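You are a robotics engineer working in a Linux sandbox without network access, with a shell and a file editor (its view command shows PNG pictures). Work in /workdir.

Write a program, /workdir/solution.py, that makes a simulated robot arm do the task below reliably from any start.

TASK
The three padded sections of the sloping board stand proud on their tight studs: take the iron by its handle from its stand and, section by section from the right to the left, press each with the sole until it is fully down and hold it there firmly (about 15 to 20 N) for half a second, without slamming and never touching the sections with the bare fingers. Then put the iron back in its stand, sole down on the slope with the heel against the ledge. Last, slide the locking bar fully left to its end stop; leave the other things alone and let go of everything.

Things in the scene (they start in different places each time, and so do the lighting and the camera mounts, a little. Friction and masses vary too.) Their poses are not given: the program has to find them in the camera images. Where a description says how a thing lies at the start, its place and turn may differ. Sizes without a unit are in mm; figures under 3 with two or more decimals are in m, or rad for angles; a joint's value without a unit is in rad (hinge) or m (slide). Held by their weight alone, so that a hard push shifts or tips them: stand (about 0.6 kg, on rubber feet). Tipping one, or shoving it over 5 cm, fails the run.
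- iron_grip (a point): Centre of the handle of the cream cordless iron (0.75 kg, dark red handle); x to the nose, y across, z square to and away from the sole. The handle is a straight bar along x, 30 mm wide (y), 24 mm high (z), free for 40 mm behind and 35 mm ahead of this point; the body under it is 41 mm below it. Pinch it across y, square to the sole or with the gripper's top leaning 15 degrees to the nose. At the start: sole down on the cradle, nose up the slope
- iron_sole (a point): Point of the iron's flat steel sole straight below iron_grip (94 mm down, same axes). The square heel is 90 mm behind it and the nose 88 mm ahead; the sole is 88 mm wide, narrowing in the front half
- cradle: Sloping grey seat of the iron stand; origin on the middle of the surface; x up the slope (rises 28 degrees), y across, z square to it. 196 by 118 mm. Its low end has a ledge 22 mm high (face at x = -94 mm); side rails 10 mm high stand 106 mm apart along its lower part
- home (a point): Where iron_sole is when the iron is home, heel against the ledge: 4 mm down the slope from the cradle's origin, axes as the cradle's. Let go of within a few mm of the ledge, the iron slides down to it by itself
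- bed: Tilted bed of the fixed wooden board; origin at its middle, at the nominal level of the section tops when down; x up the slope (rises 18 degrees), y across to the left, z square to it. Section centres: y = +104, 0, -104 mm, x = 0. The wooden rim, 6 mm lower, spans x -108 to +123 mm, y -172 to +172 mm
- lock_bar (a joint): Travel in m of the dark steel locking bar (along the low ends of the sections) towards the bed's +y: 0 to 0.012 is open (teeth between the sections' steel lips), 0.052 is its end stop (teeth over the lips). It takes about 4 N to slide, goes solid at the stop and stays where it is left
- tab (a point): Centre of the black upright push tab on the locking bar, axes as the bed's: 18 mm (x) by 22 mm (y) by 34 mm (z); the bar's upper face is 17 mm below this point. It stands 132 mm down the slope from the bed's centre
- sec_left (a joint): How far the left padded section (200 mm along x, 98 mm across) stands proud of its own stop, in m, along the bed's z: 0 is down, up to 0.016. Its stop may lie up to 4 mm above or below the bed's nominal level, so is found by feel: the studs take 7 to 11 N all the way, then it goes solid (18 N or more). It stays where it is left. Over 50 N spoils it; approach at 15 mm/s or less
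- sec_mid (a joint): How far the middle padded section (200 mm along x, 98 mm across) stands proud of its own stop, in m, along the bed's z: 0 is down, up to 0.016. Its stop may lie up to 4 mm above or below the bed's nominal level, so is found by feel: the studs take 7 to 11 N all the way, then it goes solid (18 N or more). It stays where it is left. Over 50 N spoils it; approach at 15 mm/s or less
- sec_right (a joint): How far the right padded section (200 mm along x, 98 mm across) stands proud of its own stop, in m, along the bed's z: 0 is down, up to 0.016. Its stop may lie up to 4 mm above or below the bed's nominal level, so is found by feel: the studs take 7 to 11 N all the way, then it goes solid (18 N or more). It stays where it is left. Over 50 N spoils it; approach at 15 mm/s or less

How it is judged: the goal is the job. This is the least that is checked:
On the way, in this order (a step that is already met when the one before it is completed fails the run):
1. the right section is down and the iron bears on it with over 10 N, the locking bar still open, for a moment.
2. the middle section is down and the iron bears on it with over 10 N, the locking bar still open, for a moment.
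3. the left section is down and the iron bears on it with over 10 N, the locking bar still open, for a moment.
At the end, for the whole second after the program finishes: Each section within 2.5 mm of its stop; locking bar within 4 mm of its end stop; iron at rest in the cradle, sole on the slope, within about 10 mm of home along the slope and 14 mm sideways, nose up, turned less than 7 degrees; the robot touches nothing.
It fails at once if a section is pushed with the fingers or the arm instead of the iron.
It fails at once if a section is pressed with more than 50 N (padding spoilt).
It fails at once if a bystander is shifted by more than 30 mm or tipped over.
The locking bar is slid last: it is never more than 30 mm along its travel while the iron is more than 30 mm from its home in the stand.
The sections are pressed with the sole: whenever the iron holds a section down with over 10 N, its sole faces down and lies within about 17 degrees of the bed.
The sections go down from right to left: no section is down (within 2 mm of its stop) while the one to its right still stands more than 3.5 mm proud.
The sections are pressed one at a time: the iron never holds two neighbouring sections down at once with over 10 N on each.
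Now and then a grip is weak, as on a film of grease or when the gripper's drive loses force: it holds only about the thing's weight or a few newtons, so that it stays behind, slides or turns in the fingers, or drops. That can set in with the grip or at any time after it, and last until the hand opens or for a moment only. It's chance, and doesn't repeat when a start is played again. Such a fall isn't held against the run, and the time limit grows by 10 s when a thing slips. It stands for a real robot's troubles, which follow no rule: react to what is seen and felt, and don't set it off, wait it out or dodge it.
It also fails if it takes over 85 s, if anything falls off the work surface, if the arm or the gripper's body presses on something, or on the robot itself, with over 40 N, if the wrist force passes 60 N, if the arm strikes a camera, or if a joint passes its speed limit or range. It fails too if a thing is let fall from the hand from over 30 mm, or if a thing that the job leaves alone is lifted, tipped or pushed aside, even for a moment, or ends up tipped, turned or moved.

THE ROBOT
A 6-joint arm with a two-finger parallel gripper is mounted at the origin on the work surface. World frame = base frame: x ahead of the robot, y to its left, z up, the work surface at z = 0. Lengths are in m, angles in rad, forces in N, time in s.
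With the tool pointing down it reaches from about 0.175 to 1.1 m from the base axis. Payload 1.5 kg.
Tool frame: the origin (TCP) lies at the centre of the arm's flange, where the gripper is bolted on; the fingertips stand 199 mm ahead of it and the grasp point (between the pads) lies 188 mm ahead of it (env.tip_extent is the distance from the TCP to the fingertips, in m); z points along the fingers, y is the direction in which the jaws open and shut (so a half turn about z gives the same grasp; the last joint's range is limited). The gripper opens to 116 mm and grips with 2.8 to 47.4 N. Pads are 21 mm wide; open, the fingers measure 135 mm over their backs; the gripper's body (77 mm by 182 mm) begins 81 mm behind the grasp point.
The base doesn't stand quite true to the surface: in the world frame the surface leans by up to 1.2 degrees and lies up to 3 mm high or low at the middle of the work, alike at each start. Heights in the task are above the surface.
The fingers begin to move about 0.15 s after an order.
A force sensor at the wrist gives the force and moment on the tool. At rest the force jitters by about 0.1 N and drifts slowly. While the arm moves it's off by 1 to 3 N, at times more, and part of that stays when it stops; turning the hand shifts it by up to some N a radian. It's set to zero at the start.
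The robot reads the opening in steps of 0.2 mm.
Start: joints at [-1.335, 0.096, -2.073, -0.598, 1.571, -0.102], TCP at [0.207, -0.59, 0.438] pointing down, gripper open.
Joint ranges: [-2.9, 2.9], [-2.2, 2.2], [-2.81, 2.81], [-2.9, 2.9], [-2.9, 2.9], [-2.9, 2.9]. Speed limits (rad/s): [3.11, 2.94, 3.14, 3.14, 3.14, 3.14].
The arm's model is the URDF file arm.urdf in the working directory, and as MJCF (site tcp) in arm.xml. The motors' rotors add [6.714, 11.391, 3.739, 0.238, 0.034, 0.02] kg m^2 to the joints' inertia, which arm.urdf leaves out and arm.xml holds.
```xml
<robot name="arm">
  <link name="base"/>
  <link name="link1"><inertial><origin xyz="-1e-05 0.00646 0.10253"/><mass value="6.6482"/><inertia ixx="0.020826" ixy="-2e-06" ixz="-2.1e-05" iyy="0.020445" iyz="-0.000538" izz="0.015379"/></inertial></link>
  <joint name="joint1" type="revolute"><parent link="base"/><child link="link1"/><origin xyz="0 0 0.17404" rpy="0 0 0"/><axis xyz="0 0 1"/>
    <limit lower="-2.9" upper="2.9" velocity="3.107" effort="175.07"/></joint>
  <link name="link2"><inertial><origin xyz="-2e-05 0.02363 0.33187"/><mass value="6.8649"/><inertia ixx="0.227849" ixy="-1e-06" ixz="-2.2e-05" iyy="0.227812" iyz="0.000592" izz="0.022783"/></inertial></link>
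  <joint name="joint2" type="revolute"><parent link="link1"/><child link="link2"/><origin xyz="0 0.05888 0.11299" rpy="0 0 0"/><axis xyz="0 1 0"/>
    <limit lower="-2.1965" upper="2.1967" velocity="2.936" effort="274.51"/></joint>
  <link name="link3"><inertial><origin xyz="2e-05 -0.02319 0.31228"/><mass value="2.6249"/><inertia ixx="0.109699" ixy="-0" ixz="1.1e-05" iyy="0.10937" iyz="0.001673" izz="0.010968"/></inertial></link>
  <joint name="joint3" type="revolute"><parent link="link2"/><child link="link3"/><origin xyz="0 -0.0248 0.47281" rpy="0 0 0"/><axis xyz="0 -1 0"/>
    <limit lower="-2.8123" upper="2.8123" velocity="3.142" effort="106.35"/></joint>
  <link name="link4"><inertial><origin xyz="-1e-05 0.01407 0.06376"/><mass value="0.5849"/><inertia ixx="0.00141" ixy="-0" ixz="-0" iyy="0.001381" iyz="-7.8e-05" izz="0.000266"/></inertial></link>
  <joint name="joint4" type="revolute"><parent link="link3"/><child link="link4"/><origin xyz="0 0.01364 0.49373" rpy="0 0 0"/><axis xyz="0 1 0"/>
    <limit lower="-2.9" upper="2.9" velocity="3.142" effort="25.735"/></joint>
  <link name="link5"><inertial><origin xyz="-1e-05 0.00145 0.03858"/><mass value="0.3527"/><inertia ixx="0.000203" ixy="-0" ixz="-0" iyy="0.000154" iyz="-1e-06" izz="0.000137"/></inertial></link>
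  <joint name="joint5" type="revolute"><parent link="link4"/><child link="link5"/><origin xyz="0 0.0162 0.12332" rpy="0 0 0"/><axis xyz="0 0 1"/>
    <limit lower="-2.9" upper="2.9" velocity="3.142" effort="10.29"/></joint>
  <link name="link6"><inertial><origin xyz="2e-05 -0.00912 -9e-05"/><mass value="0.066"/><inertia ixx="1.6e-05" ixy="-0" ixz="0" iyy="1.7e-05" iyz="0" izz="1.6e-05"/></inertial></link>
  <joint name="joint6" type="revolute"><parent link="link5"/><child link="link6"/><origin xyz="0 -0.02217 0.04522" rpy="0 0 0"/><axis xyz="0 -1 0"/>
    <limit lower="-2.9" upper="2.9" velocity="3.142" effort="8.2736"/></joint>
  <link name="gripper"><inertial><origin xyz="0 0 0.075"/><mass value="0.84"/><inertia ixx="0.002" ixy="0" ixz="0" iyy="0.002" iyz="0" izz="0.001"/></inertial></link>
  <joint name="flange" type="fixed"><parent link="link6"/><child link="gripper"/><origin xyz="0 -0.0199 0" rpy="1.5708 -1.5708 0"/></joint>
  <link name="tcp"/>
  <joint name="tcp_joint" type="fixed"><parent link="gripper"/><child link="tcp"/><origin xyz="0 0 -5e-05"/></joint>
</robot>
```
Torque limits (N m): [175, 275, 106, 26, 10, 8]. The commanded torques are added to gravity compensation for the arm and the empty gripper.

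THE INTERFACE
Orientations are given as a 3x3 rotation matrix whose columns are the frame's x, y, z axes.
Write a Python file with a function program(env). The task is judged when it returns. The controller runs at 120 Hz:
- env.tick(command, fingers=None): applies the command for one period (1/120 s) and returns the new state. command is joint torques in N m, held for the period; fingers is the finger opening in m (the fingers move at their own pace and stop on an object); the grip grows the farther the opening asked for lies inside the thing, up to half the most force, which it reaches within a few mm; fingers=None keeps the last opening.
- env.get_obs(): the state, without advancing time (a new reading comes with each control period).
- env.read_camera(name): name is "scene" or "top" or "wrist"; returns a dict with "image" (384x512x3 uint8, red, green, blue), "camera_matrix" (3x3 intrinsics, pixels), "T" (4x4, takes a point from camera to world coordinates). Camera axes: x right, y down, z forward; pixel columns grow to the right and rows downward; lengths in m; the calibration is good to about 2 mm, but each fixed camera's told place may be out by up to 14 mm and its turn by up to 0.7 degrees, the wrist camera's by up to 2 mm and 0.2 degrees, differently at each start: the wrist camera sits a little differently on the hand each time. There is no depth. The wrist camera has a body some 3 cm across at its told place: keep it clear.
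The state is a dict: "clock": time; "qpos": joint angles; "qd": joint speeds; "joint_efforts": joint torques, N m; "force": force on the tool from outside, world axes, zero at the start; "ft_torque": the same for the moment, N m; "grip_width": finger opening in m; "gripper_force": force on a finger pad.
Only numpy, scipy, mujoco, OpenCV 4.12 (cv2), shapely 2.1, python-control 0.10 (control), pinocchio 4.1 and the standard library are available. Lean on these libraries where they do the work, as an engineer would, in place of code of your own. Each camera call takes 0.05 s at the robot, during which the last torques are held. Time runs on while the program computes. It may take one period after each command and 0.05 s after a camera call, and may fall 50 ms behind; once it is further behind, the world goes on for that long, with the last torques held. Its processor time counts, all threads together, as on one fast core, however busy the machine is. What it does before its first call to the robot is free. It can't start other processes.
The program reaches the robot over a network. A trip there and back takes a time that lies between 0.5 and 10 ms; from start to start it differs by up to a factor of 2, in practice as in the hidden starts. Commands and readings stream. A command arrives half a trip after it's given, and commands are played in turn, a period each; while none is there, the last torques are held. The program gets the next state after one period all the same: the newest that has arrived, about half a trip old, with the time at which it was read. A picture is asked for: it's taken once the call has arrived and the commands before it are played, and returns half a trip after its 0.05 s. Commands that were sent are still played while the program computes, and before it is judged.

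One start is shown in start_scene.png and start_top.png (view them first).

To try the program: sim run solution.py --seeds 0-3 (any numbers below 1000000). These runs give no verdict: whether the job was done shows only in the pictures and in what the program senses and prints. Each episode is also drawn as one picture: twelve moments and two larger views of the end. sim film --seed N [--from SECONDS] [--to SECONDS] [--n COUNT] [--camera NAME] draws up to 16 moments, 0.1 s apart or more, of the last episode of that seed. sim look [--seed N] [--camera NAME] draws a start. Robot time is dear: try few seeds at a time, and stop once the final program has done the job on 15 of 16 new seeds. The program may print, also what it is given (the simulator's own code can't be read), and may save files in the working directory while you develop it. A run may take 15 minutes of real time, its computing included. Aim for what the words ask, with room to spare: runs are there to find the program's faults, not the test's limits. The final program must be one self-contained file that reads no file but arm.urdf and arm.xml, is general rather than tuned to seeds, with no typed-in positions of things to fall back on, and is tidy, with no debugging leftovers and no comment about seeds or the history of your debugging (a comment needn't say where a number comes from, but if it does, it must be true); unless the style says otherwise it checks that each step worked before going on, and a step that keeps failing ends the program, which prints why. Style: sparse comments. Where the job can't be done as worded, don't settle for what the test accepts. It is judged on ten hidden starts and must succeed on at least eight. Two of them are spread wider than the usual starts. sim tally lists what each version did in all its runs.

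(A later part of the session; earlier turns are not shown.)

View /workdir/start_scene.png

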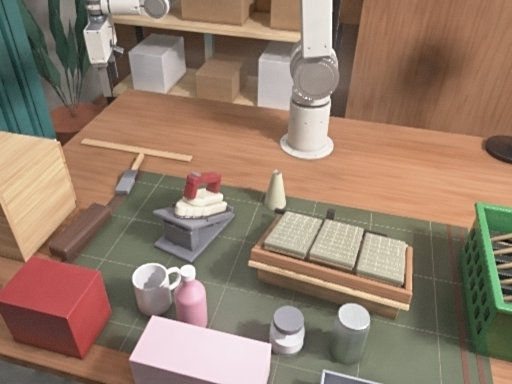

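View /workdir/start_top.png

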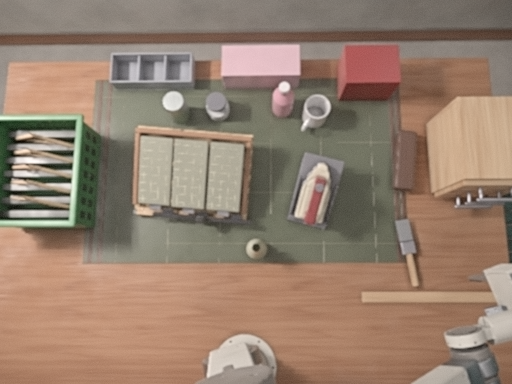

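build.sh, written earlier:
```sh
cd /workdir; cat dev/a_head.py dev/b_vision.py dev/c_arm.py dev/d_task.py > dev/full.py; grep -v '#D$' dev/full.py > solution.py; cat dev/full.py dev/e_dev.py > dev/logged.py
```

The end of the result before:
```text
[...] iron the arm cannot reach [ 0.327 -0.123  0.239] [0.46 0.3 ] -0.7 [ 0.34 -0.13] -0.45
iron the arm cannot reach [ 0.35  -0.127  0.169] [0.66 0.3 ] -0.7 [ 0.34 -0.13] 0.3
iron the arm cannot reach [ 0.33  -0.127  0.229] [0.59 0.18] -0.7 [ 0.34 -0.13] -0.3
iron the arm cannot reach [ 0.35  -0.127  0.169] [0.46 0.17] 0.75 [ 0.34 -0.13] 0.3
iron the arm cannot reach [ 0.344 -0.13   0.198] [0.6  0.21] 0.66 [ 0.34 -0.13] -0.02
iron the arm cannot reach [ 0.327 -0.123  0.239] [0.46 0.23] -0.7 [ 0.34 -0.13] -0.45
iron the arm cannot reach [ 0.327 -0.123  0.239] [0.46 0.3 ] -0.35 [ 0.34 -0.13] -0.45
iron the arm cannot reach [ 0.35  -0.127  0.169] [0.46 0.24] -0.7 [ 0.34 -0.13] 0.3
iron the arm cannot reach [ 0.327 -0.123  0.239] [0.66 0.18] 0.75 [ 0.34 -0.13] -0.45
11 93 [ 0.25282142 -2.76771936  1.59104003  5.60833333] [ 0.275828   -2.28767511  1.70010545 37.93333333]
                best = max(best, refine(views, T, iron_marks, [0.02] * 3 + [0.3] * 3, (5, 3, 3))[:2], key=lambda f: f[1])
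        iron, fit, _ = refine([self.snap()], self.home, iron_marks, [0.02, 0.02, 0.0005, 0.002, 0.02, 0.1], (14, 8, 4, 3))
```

```bash
cd /workdir && sh dev/build.sh && cat -n solution.py | sed -n 1,520p
```

```bash
cd /workdir && cat -n solution.py | sed -n '521,$p'; awk 'length>120' solution.py
```

```text
     1	"""Press the three board sections with the iron, put the iron back and slide the locking bar."""
     2	import itertools
     3	
     4	import cv2
     5	import mujoco
     6	import numpy as np
     7	import shapely
     8	from scipy.ndimage import gaussian_filter1d
     9	from scipy.optimize import linprog
    10	from scipy.spatial.transform import Rotation
    11	
    12	cv2.setNumThreads(1)
    13	
    14	span = np.linspace
    15	
    16	DT = 1 / 120
    17	UP = np.array([0.0, 0.0, 1.0])
    18	DOWN = np.diag([1.0, -1.0, -1.0])
    19	
    20	BED_SLOPE = np.radians(18)
    21	CRADLE_SLOPE = np.radians(28)
    22	SECTIONS = {"right": -0.104, "middle": 0.0, "left": 0.104}
    23	SOLE_DEPTH = 0.094
    24	HOME_X = -0.004
    25	PAD_HEIGHT = 0.097  # rough heights of the board and the stand; the wrist views refine them
    26	HANDLE_HEIGHT = 0.150
    27	
    28	
    29	class Failure(Exception):
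    30	    """The job cannot go on."""
    31	
    32	
    33	# ---------------------------------------------------------------- geometry
    34	
    35	def pose(rotation=None, position=(0, 0, 0)):
    36	    T = np.eye(4)
    37	    if rotation is not None:
    38	        T[:3, :3] = rotation
    39	    T[:3, 3] = position
    40	    return T
    41	
    42	
    43	def shift(x=0.0, y=0.0, z=0.0):
    44	    return pose(position=(x, y, z))
    45	
    46	
    47	def turn(axes, angles):
    48	    return Rotation.from_euler(axes, angles).as_matrix()
    49	
    50	
    51	def inv(T):
    52	    return pose(T[:3, :3].T, -T[:3, :3].T @ T[:3, 3])
    53	
    54	
    55	def apply(T, points):
    56	    return np.asarray(points) @ T[:3, :3].T + T[:3, 3]
    57	
    58	
    59	def rotvec(R):
    60	    return cv2.Rodrigues(np.ascontiguousarray(R))[0].ravel()
    61	
    62	
    63	def rotmat(v):
    64	    return cv2.Rodrigues(np.asarray(v, float))[0]
    65	
    66	
    67	def heading(T):
    68	    return np.arctan2(T[1, 0], T[0, 0])
    69	
    70	
    71	def gap(A, B):
    72	    """Distance and angle between two poses."""
    73	    return np.linalg.norm(A[:3, 3] - B[:3, 3]), np.linalg.norm(rotvec(A[:3, :3].T @ B[:3, :3]))
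    74	
    75	
    76	def grid(*axes):
    77	    return np.stack(np.meshgrid(*axes, indexing="ij"), -1).reshape(-1, len(axes)).astype(float)
    78	
    79	
    80	def rounded_box(xs, ys, zs, radius):
    81	    rays = grid(*[(-1, -0.4, -0.01, 0.01, 0.4, 1)] * 3)
    82	    rays = rays[np.abs(rays).max(1) == 1]
    83	    low, high = np.array([xs, ys, zs]).T
    84	    return np.where(rays > 0, high - radius, low + radius) + radius * rays / np.linalg.norm(rays, axis=1)[:, None]
    85	
    86	
    87	def cylinder(x, radius, zs):
    88	    a = np.linspace(0, 2 * np.pi, 24, endpoint=False)
    89	    return np.vstack([np.c_[x + radius * np.cos(a), radius * np.sin(a), np.full(24, z)] for z in zs])
    90	
    91	
    92	# ---------------------------------------------------------------- vision
    93	
    94	LIGHT, WARM, RED, BLUE = range(4)
    95	
    96	HANDLE = [rounded_box((-0.072, 0.0625), (-0.015, 0.015), (-0.012, 0.012), 0.0065),
    97	          rounded_box((-0.0715, -0.052), (-0.0155, 0.0155), (-0.048, 0.005), 0.0065),
    98	          rounded_box((0.0395, 0.059), (-0.0155, 0.0155), (-0.049, 0.005), 0.0065)]
    99	DIAL_RADIUS = 0.012
   100	DIAL = cylinder(0.0415, DIAL_RADIUS, (0.012, 0.015))
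   101	BODY = [rounded_box((-0.0895, 0.0), (-0.043, 0.043), (-0.090, -0.066), 0.003)] + [
   102	    cylinder(x, radius, (-0.090, -0.069))
   103	    for x, radius in ((0.004, 0.042), (0.029, 0.0355), (0.0515, 0.0265), (0.072, 0.0155))]
   104	SEAT = rounded_box((-0.098, 0.098), (-0.059, 0.059), (-0.008, 0.0), 0.002)
   105	
   106	
   107	class View:
   108	    """A picture with its camera, as lighting-tolerant colour channels."""
   109	
   110	    def __init__(self, shot, blinds=()):
   111	        self.K, self.T, self.blinds = shot["camera_matrix"], shot["T"], list(blinds)
   112	        self.rgb = shot["image"].astype(np.float32)
   113	        r, g, b = cv2.split(self.rgb + 6)
   114	        red = np.clip((r - g - 1.5 * np.maximum(g - b, 0)) / (r + g), 0, 0.25)
   115	        self.channels = cv2.merge([np.log(r + g + b), (r - g) / (r + g), red, (b - g) / (b + g)])
   116	
   117	    def project(self, points):
   118	        local = (points - self.T[:3, 3]) @ self.T[:3, :3]
   119	        return local[..., :2] / np.maximum(local[..., 2:], 0.01) * np.diag(self.K)[:2] + self.K[:2, 2]
   120	
   121	    def rays(self, pixels):
   122	        rays = np.c_[pixels, np.ones(len(pixels))] @ np.linalg.inv(self.K).T @ self.T[:3, :3].T
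   123	        return rays / np.linalg.norm(rays, axis=1)[:, None]
   124	
   125	    def outline(self, points):
   126	        return shapely.convex_hull(shapely.linestrings(self.project(points)))
   127	
   128	    def sees(self, pixels):
   129	        seen = np.all((pixels > 4) & (pixels < (507, 370)), axis=1)
   130	        for blind in self.blinds:
   131	            seen &= ~shapely.contains_xy(self.outline(blind), *pixels.T)
   132	        return seen
   133	
   134	
   135	def sample(image, pixels):
   136	    return cv2.remap(image, pixels.astype(np.float32), None, cv2.INTER_LINEAR, borderMode=cv2.BORDER_REPLICATE)
   137	
   138	
   139	def template(*patches):
   140	    points = np.vstack([p for p, _ in patches])
   141	    values = np.vstack([np.tile(v, (len(p), 1)) for p, v in patches]).astype(float)
   142	    values -= values.mean(0)
   143	    return points.astype(np.float32), (values / np.linalg.norm(values, axis=0)).astype(np.float32)
   144	
   145	
   146	BOARD_LOOK = (LIGHT, WARM), template(
   147	    (grid(span(-0.088, 0.088, 4), [y + d for y in SECTIONS.values() for d in (-0.037, 0, 0.037)], [0]), (1, 0)),
   148	    (grid(span(-0.08, 0.08, 5), (-0.052, 0.052), [-0.003]), (0, 0.2)),
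   149	    (grid(span(-0.09, 0.09, 6), (-0.165, 0.165), [-0.018]), (0.6, 1)),
   150	    (grid([0.116], span(-0.16, 0.16, 9), [-0.018]), (0.6, 1)),
   151	    (grid([-0.132], span(-0.14, 0.08, 7), [-0.018]), (-0.5, 0)),
   152	    (grid(span(-0.09, 0.09, 4), (-0.195, 0.195), [-0.02]), (0, -0.1)),
   153	    (grid((-0.16, 0.148), span(-0.14, 0.14, 5), [-0.02]), (0, -0.1)))
   154	IRON_LOOK = (LIGHT, RED), template(
   155	    (grid(span(-0.064, 0.02, 7), (-0.007, 0.007), [0.008]), (0, 1)),
   156	    (grid([0.058], (-0.008, 0.008), [0.006]), (0, 1)),
   157	    (grid((-0.062, 0.05), [0], (-0.02, -0.035)), (0, 0.7)),
   158	    (grid((0.039, 0.044), (-0.003, 0.003), [0.015]), (0.4, 0)),
   159	    (grid(span(-0.075, 0.02, 6), (-0.032, 0.032), [-0.06]), (1, 0.1)),
   160	    (grid((0.068, 0.078), (-0.005, 0.005), [-0.068]), (1, 0.1)),
   161	    (grid(span(-0.08, 0.08, 5), (-0.06, 0.06), [-0.09]), (0, 0)),
   162	    (grid((-0.125, 0.115), (-0.02, 0.02), [-0.07]), (0, 0)))
   163	
   164	
   165	class Matcher:
   166	    """Scores poses (x, y, z, yaw, pitch, roll) by correlating a template with the views."""
   167	
   168	    def __init__(self, look, views, near, blur):
   169	        channels, (self.points, self.values) = look
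   170	        self.views = views
   171	        self.images = [cv2.GaussianBlur(np.ascontiguousarray(v.channels[..., channels]), (0, 0),
   172	                                        blur * v.K[0, 0] / np.linalg.norm(v.T[:3, 3] - near)) for v in views]
   173	
   174	    def score(self, poses):
   175	        world = self.points @ turn("ZYX", poses[:, 3:]).astype(np.float32).transpose(0, 2, 1)
   176	        world += poses[:, None, :3].astype(np.float32)
   177	        total = 0
   178	        for view, image in zip(self.views, self.images):
   179	            P = (view.K @ inv(view.T)[:3]).astype(np.float32)
   180	            h = cv2.transform(world, P)
   181	            for seen, wanted in zip(cv2.split(sample(image, h[..., :2] / h[..., 2:])), self.values.T):
   182	                spread = np.sqrt(len(wanted)) * (seen.std(1) + 0.01)
   183	                total = total + np.einsum("ij,j->i", seen, wanted) / spread
   184	        return total / (2 * len(self.views))
   185	
   186	    def best(self, poses, steps, keep=4):
   187	        """Climbs from the best few poses; returns the winner and its score."""
   188	        scores = np.concatenate([self.score(poses[i:i + 4000]) for i in range(0, len(poses), 4000)])
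   189	        moves = np.random.default_rng(0).uniform(-1, 1, (80, 6)) * steps
   190	        moves[0] = 0
   191	        winners = []
   192	        for x in poses[np.argsort(-scores)[:keep]]:
   193	            for scale in (1, -1, 0.6, -0.6, 0.3, -0.3, 0.15):
   194	                trial = self.score(x + scale * moves)
   195	                x = x + scale * moves[trial.argmax()]
   196	            winners.append((trial.max(), x))
   197	        score, x = max(winners, key=lambda w: w[0])
   198	        return pose(turn("ZYX", x[3:]), x[:3]), score
   199	
   200	
   201	def contour(view, T, part, hidden_by=(), within=None):
   202	    """Points of a convex part's visible outline, with the outward normals in the picture."""
   203	    pixels = view.project(apply(T, part))
   204	    hull = cv2.convexHull(pixels.astype(np.float32), returnPoints=False).ravel()
   205	    hull = np.r_[hull, hull[0]]
   206	    sides = np.diff(pixels[hull], axis=0)
   207	    lengths = np.linalg.norm(sides, axis=1)
   208	    arc = np.r_[0, np.cumsum(lengths)]
   209	    stations = np.arange(1.0, arc[-1], 3.0)
   210	    i = np.searchsorted(arc, stations) - 1
   211	    points = part[hull[i]] + ((stations - arc[i]) / lengths[i])[:, None] * (part[hull[i + 1]] - part[hull[i]])
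   212	    normals = sides[i, ::-1] * (1, -1) / lengths[i, None]
   213	    outside = view.project(apply(T, points)) + 2 * normals
   214	    keep = view.sees(outside)
   215	    for other in hidden_by:
   216	        keep &= ~shapely.contains_xy(other, *outside.T)
   217	    if within is not None:
   218	        keep &= shapely.contains_xy(within, *outside.T)
   219	    return points[keep], normals[keep]
   220	
   221	
   222	def profiles(image, pixels, normals, reach):
   223	    steps = np.arange(-reach - 2, reach + 2.01, 0.5)
   224	    along = normals[:, ::-1] * (1, -1)
   225	    line = pixels[:, None] + steps[:, None] * normals[:, None]
   226	    return sum(sample(image, line + k * along[:, None]) for k in (-1, 0, 1)) / 3, steps[4:-4]
   227	
   228	
   229	def peaks(response, steps, floor):
   230	    i = response.argmax(1)
   231	    inner = np.clip(i, 1, len(steps) - 2)
   232	    a, b, c = (response[np.arange(len(i)), inner + k] for k in (-1, 0, 1))
   233	    offsets = steps[inner] + 0.25 * (c - a) / np.maximum(2 * b - a - c, 1e-6)
   234	    return offsets, (i == inner) & (b > floor)
   235	
   236	
   237	def find_edges(view, T, points, normals, reach, channel, contrast):
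   238	    """Sharpest edge along each normal across which the channel drops by about `contrast`."""
   239	    if not len(points):
   240	        return points, normals, np.zeros(0), np.zeros(0, bool)
   241	    pixels = view.project(apply(T, points))
   242	    colour, steps = profiles(view.rgb, pixels, normals, reach)
   243	    inside = profiles(view.channels, pixels, normals, reach)[0][..., channel]
   244	    sharpness = np.linalg.norm(gaussian_filter1d(colour, 1.3, axis=1, order=1), axis=2)[:, 4:-4]
   245	    drop = np.clip((inside[:, :-8] - inside[:, 8:]) / contrast, 0, 1)
   246	    return points, normals, *peaks(sharpness * drop ** 2, steps, 2.0)
   247	
   248	
   249	def find_lines(view, T, points, direction, reach):
   250	    """Thin bright line across each point."""
   251	    pixels = view.project(apply(T, points))
   252	    along = view.project(apply(T, points + 0.001 * np.array(direction))) - pixels
   253	    normals = along[:, ::-1] * (1, -1) / np.linalg.norm(along, axis=1)[:, None]
   254	    light, steps = profiles(view.rgb[..., 0], pixels, normals, reach)
   255	    light = gaussian_filter1d(light, 1.0, axis=1)
   256	    offsets, found = peaks(light[:, 4:-4] - np.maximum(light[:, :-8], light[:, 8:]), steps, 4.0)
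   257	    return points, normals, offsets, found & view.sees(pixels)
   258	
   259	
   260	def iron_marks(view, T, reach):
   261	    handle = [view.outline(apply(T, part)) for part in HANDLE]
   262	    body = [view.outline(apply(T, part)) for part in BODY]
   263	    dial = view.outline(apply(T, DIAL))
   264	    marks = [find_edges(view, T, *contour(view, T, part, handle + [dial]), reach, RED, 0.15) for part in HANDLE]
   265	    marks.append(find_edges(view, T, *contour(view, T, DIAL, within=handle[0]), reach, RED, -0.15))
   266	    return marks + [find_edges(view, T, *contour(view, T, part, handle + body), reach, WARM, 0.02) for part in BODY]
   267	
   268	
   269	def seat_marks(view, T, reach):
   270	    iron = T @ shift(HOME_X, 0, SOLE_DEPTH)
   271	    hidden = [view.outline(apply(iron, part)).buffer(5) for part in HANDLE + BODY]
   272	    points, normals = contour(view, T, SEAT, hidden)
   273	    clear = points[:, 0] > -0.08
   274	    return [find_edges(view, T, points[clear], normals[clear], reach, BLUE, 0.04)]
   275	
   276	
   277	def grid_marks(view, T, reach, heights):
   278	    marks = []
   279	    for y, z in zip(SECTIONS.values(), heights):
   280	        lengthwise = grid(span(-0.072, 0.072, 7), (-0.033, -0.011, 0.011, 0.033), [0]) + (0, y, z)
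   281	        crosswise = grid(span(-0.084, 0.084, 8), (-0.022, 0, 0.022), [0]) + (0, y, z)
   282	        marks += [find_lines(view, T, lengthwise, (1, 0, 0), reach), find_lines(view, T, crosswise, (0, 1, 0), reach)]
   283	    return marks
   284	
   285	
   286	def refine(views, start, marker, slack, reaches=(7, 5, 3, 3), sections=False):
   287	    """Fits a pose to image marks, within about `slack` (own axes; m, rad) of the start.
   288	
   289	    Returns the pose, the share of marks that agree, and the sections' height offsets if asked for.
   290	    """
   291	    slack = np.r_[slack, [0.004] * 3 * sections]
   292	    x, T = np.zeros(len(slack)), start
   293	    for reach in reaches:
   294	        rows, offsets, found = [], [], []
   295	        for view in views:
   296	            marks = marker(view, T, reach, x[6:]) if sections else marker(view, T, reach)
   297	            points, normals, offset, ok = (np.concatenate(column) for column in zip(*marks))
   298	            pixels = view.project(apply(T, points))
   299	            slope = np.stack([np.sum((view.project(apply(T, points + 1e-5 * e)) - pixels) * normals, 1) / 1e-5
   300	                              for e in np.eye(3)], 1)
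   301	            own = np.abs(points[:, 1:2] - list(SECTIONS.values())) < 0.05
   302	            rows.append(np.c_[slope, np.cross(points, slope), own * slope[:, 2:]][:, :len(x)])
   303	            offsets.append(offset)
   304	            found.append(ok)
   305	        found = np.concatenate(found)
   306	        J, r = np.vstack(rows)[found], np.concatenate(offsets)[found]
   307	        step = np.zeros(len(x))
   308	        for width in (reach, reach / 2, reach / 4, reach / 4):
   309	            weights = 0.25 / (1 + ((r - J @ step) / width) ** 2) ** 2
   310	            step = np.linalg.solve(np.einsum("ni,n,nj->ij", J, weights, J) + np.diag(slack ** -2.0),
   311	                                   np.einsum("ni,n->i", J, weights * r) - x / slack ** 2)
   312	        x = x + step
   313	        T = T @ pose(rotmat(step[3:6]), step[:3])
   314	    return T, np.sum(np.abs(r - J @ step) < 1.0) / max(len(found), 40), x[6:]
   315	
   316	
   317	def spot(look, view, height, slope):
   318	    """Rough pose, from the top camera, of a thing that slopes up away from the robot."""
   319	    poses = grid(np.arange(0.3, 0.85, 0.016), np.arange(-0.6, 0.6, 0.016), [height],
   320	                 np.radians(np.arange(-60, 61, 10)), [-slope], [0])
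   321	    matcher = Matcher(look, [view], np.array([0.55, 0, height]), 0.005)
   322	    return matcher.best(poses, np.array([0.012, 0.012, 0, 0.12, 0, 0]), keep=8)
   323	
   324	
   325	def home_in(look, views, guess, slope):
   326	    """Better pose near a rough one, from close views."""
   327	    offsets = grid(*[span(-0.04, 0.04, 9)] * 2, (-0.012, 0, 0.012), (-0.1, 0, 0.1), [0], [0])
   328	    matcher = Matcher(look, views, guess[:3, 3], 0.003)
   329	    return matcher.best(np.r_[guess[:3, 3], heading(guess), -slope, 0] + offsets,
   330	                        np.array([0.007, 0.007, 0.009, 0.07, 0, 0]))[0]
   331	
   332	
   333	def find_dial(view):
   334	    """Place of the dial on the handle, from the size and place of the hole it makes in the red; None if unseen."""
   335	    red = (view.channels[..., RED] > 0.12).astype(np.uint8)
   336	    red[:, :190] = red[:, 320:] = 0  # the held iron lies down the middle of the wrist picture
   337	    red = cv2.morphologyEx(red, cv2.MORPH_OPEN, np.ones((3, 3)))
   338	    holes = cv2.morphologyEx(red, cv2.MORPH_CLOSE, np.ones((75, 1))) - red
   339	    holes = cv2.morphologyEx(holes, cv2.MORPH_OPEN, cv2.getStructuringElement(cv2.MORPH_ELLIPSE, (21, 21)))
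   340	    outlines = cv2.findContours(holes, cv2.RETR_EXTERNAL, cv2.CHAIN_APPROX_NONE)[0]
   341	    if not outlines:
   342	        return None
   343	    centre, axes, _ = cv2.fitEllipse(max(outlines, key=cv2.contourArea))
   344	    ray = view.rays([centre])[0]
   345	    return view.T[:3, 3] + ray / (ray @ view.T[:3, 2]) * view.K[0, 0] * 2 * DIAL_RADIUS / (max(axes) + 1)
   346	
   347	
   348	def track_held_iron(view, last, nominal):
   349	    """Pose and fit of the iron between the fingers, where it can only slide and turn in the plane of the pads."""
   350	    def in_plane(pitch, point, at):
   351	        x, _, z = apply(inv(nominal), at) - turn("y", pitch) @ point
   352	        return nominal @ pose(turn("y", pitch), (x, 0, z))
   353	
   354	    def agreement(T):
   355	        return sum(np.sum(found) for *_, found in iron_marks(view, T, 6))
   356	
   357	    slack = [0.02, 0.003, 0.02, 0.01, 0.3, 0.01]
   358	    start = in_plane(rotvec((inv(nominal) @ last)[:3, :3])[1], np.zeros(3), last[:3, 3])
   359	    iron, fit, _ = refine([view], start, iron_marks, slack, (8, 4, 3))
   360	    if fit < 0.42 and (dial := find_dial(view)) is not None:
   361	        guesses = [in_plane(pitch, DIAL.mean(0), dial) for pitch in np.radians(np.arange(-28, 37, 4))]
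   362	        for guess in sorted(guesses, key=agreement)[-2:]:
   363	            other, other_fit, _ = refine([view], guess, iron_marks, slack, (10, 7, 4, 3))
   364	            if other_fit > fit + 0.02:
   365	                iron, fit = other, other_fit
   366	    return iron, fit
   367	
   368	
   369	def red_blobs(view):
   370	    """Sight lines to the red patches that could be the handle."""
   371	    mask = cv2.morphologyEx((view.channels[..., RED] > 0.14).astype(np.uint8), cv2.MORPH_OPEN, np.ones((3, 3)))
   372	    _, _, stats, centres = cv2.connectedComponentsWithStats(mask)
   373	    area = stats[1:, cv2.CC_STAT_AREA]
   374	    return view.rays(centres[1:][(area > 500) & (area < 14000)])
   375	
   376	
   377	def search_iron(views):
   378	    """Pose and fit of the iron, however it lies, from two close views."""
   379	    a, b = (view.T[:3, 3] for view in views)
   380	    best = None, 0.0
   381	    for u, v in itertools.product(*map(red_blobs, views)):
   382	        s, t = np.linalg.lstsq(np.c_[u, -v], b - a, rcond=None)[0]
   383	        centre = (a + s * u + b + t * v) / 2
   384	        if np.linalg.norm(a + s * u - b - t * v) > 0.025 or not -0.02 < centre[2] < 0.26:
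   385	            continue
   386	        matcher = Matcher(IRON_LOOK, views, centre, 0.004)
   387	        for rolls in ((-0.3, 0, 0.3), (-1.9, -1.4, -0.9, 0.9, 1.4, 1.9)):
   388	            poses = grid(*[(-0.008, 0.008)] * 2, (0, 0.012), np.arange(-np.pi, np.pi, 0.26), span(-0.6, 0.6, 5), rolls)
   389	            T, score = matcher.best(poses + np.r_[centre, 0, 0, 0], np.array([0.008] * 3 + [0.13, 0.15, 0.2]))
   390	            if score > 0.5:
   391	                T = refine(views, T, iron_marks, [0.02] * 3 + [0.3] * 3, (14, 10, 7))[0]
   392	                best = max(best, refine(views, T, iron_marks, [0.02] * 3 + [0.3] * 3, (5, 3, 3))[:2], key=lambda f: f[1])
   393	    return best
   394	
   395	
   396	def clutter(views, points, known):
   397	    """How many views show a strange thing at each point; 0 where any view shows bare mat or wood behind it."""
   398	    strange, bare = np.zeros(len(points), int), np.zeros(len(points), bool)
   399	    for view in views:
   400	        light, warm, red, _ = (cv2.medianBlur(channel, 5) for channel in cv2.split(view.channels))
   401	        green = warm < np.percentile(warm, 40)
   402	        mat = (warm < np.median(warm[green]) + 0.02) & (light < np.percentile(light[green], 70) + 0.25)
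   403	        wood = (warm > 0.08) & (red < 0.03)
   404	        pixels = view.project(points)
   405	        open_sight = view.sees(pixels)
   406	        for thing in known:
   407	            open_sight &= ~shapely.contains_xy(view.outline(thing).buffer(3), *pixels.T)
   408	        columns, rows = np.clip(pixels.round(), 0, (511, 383)).astype(int).T
   409	        plain = cv2.erode((mat | wood).astype(np.uint8), np.ones((3, 3)))[rows, columns] > 0
   410	        bare |= open_sight & plain
   411	        strange += open_sight & ~plain
   412	    return strange * ~bare
   413	
   414	
   415	# ---------------------------------------------------------------- arm
   416	
   417	KP, KD, KI = 580.0, 34.0, 3000.0
   418	DRY_FRICTION = np.array([9.6, 14.1, 7.1, 1.7, 0.58, 0.49])
   419	VISCOUS_FRICTION = np.array([8.3, 13.6, 6.9, 0.58, 0.41, 0.33])
   420	JOINT_LIMIT = np.array([2.9, 2.2, 2.81, 2.9, 2.9, 2.9]) - 0.04
   421	JOINT_SPEED = 1.7
   422	GRASP_REACH = 0.188
   423	OPEN = 0.116
   424	
   425	
   426	def ease(u):
   427	    u = np.clip(u, 0, 1)
   428	    return u ** 3 * (10 - 15 * u + 6 * u * u)
   429	
   430	
   431	class Arm:
   432	    """Computed-torque control with friction compensation. Poses are those of the grasp point."""
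   433	
   434	    def __init__(self, env):
   435	        self.model = mujoco.MjModel.from_xml_path("arm.xml")
   436	        self.model.opt.gravity[:] = 0
   437	        self.model.site_pos[0, 2] += GRASP_REACH
   438	        self.model.site_sameframe[0] = 0
   439	        self.data = mujoco.MjData(self.model)
   440	        self.inertia, self.J = np.zeros((6, 6)), np.zeros((6, 6))
   441	        self.env, self.obs = env, env.get_obs()
   442	        self.q, self.v, self.integral = self.obs["qpos"].copy(), np.zeros(6), np.zeros(6)
   443	        self.previous = self.q, self.v
   444	        self.opening = OPEN
   445	        self.payload = 0.0
   446	        self.push, self.effort = np.zeros(3), np.zeros(3)
   447	        self.sliding, self.parking = np.zeros(6), np.zeros(6)
   448	        self.force = self.obs["force"].copy()
   449	
   450	    def fk(self, q):
   451	        self.data.qpos[:] = q
   452	        mujoco.mj_kinematics(self.model, self.data)
   453	        mujoco.mj_comPos(self.model, self.data)
   454	        mujoco.mj_jacSite(self.model, self.data, self.J[:3], self.J[3:], 0)
   455	        return pose(self.data.site_xmat[0].reshape(3, 3), self.data.site_xpos[0])
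   456	
   457	    def ik(self, T, q):
   458	        """Joint angles near q for the pose T, or None."""
   459	        for _ in range(40):
   460	            now = self.fk(q)
   461	            error = np.concatenate([T[:3, 3] - now[:3, 3], rotvec(T[:3, :3] @ now[:3, :3].T)])
   462	            step = np.linalg.solve(self.J, error)
   463	            size = np.abs(step).max()
   464	            q = q + step * min(1.0, 0.3 / max(size, 1e-9))
   465	            if size < 1e-3:
   466	                return q if np.all(np.abs(q) < JOINT_LIMIT) and np.sin(q[4]) > 0.25 else None
   467	        return None
   468	
   469	    def joints_for(self, T):
   470	        return self.ik(T, np.array([np.arctan2(T[1, 3], T[0, 3]), 0.1, -2.1, -0.6, 1.57, 0.0]))
   471	
   472	    def reaches(self, T):
   473	        return self.joints_for(T) is not None
   474	
   475	    @property
   476	    def hand(self):
   477	        return self.fk(self.obs["qpos"])
   478	
   479	    @property
   480	    def target(self):
   481	        return self.fk(self.q)
   482	
   483	    @property
   484	    def clock(self):
   485	        return self.obs["clock"]
   486	
   487	    def step(self, q, v, a, knock=None):
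   488	        self.data.qpos[:], self.data.qvel[:] = q, v
   489	        mujoco.mj_forward(self.model, self.data)
   490	        mujoco.mj_fullM(self.model, self.data, self.inertia)
   491	        mujoco.mj_jacSite(self.model, self.data, self.J[:3], self.J[3:], 0)
   492	        error, rate = self.previous[0] - self.obs["qpos"], self.previous[1] - self.obs["qd"]
   493	        self.effort += 0.15 * (self.payload * (self.J[:3] @ a + 9.81 * UP) + self.push - self.effort)
   494	        if knock is None:
   495	            self.integral = np.clip(self.integral + np.where(np.abs(error) > 5e-5, error, 0) * DT, -0.01, 0.01)
   496	            self.sliding = np.clip(v / 0.004 + 0.4 * np.clip(error / 0.001, -1, 1), -1, 1)
   497	            damping, friction, effort = KD, 0.9, self.effort
   498	        else:
   499	            damping, friction, effort = KD / 3, 0.45, self.effort + knock
   500	        torque = (self.inertia @ (a + KP * error + damping * rate + KI * self.integral) + self.data.qfrc_bias
   501	                  + friction * DRY_FRICTION * self.sliding + VISCOUS_FRICTION * v + self.J[:3].T @ effort)
   502	        self.parking = self.J[:3].T @ self.effort if knock is None else torque
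   503	        self.previous, self.q, self.v = (self.q, self.v), q, v
   504	        self.obs = self.env.tick(torque, self.opening)
   505	        self.force += 0.35 * (self.obs["force"] - self.force)
   506	
   507	    def wait(self, seconds):
   508	        """Holds still; returns the mean force over the later half of the time."""
   509	        forces = []
   510	        for _ in range(round(seconds / DT)):
   511	            self.step(self.q, np.zeros(6), np.zeros(6))
   512	            forces.append(self.obs["force"])
   513	        return np.mean(forces[len(forces) // 2:], axis=0)
   514	
   515	    def grip(self, opening):
   516	        """Sets the finger opening and waits until the fingers have stopped."""
   517	        self.opening = opening
   518	        self.wait(0.22)
   519	        for _ in range(30):
   520	            width = self.obs["grip_width"]
```

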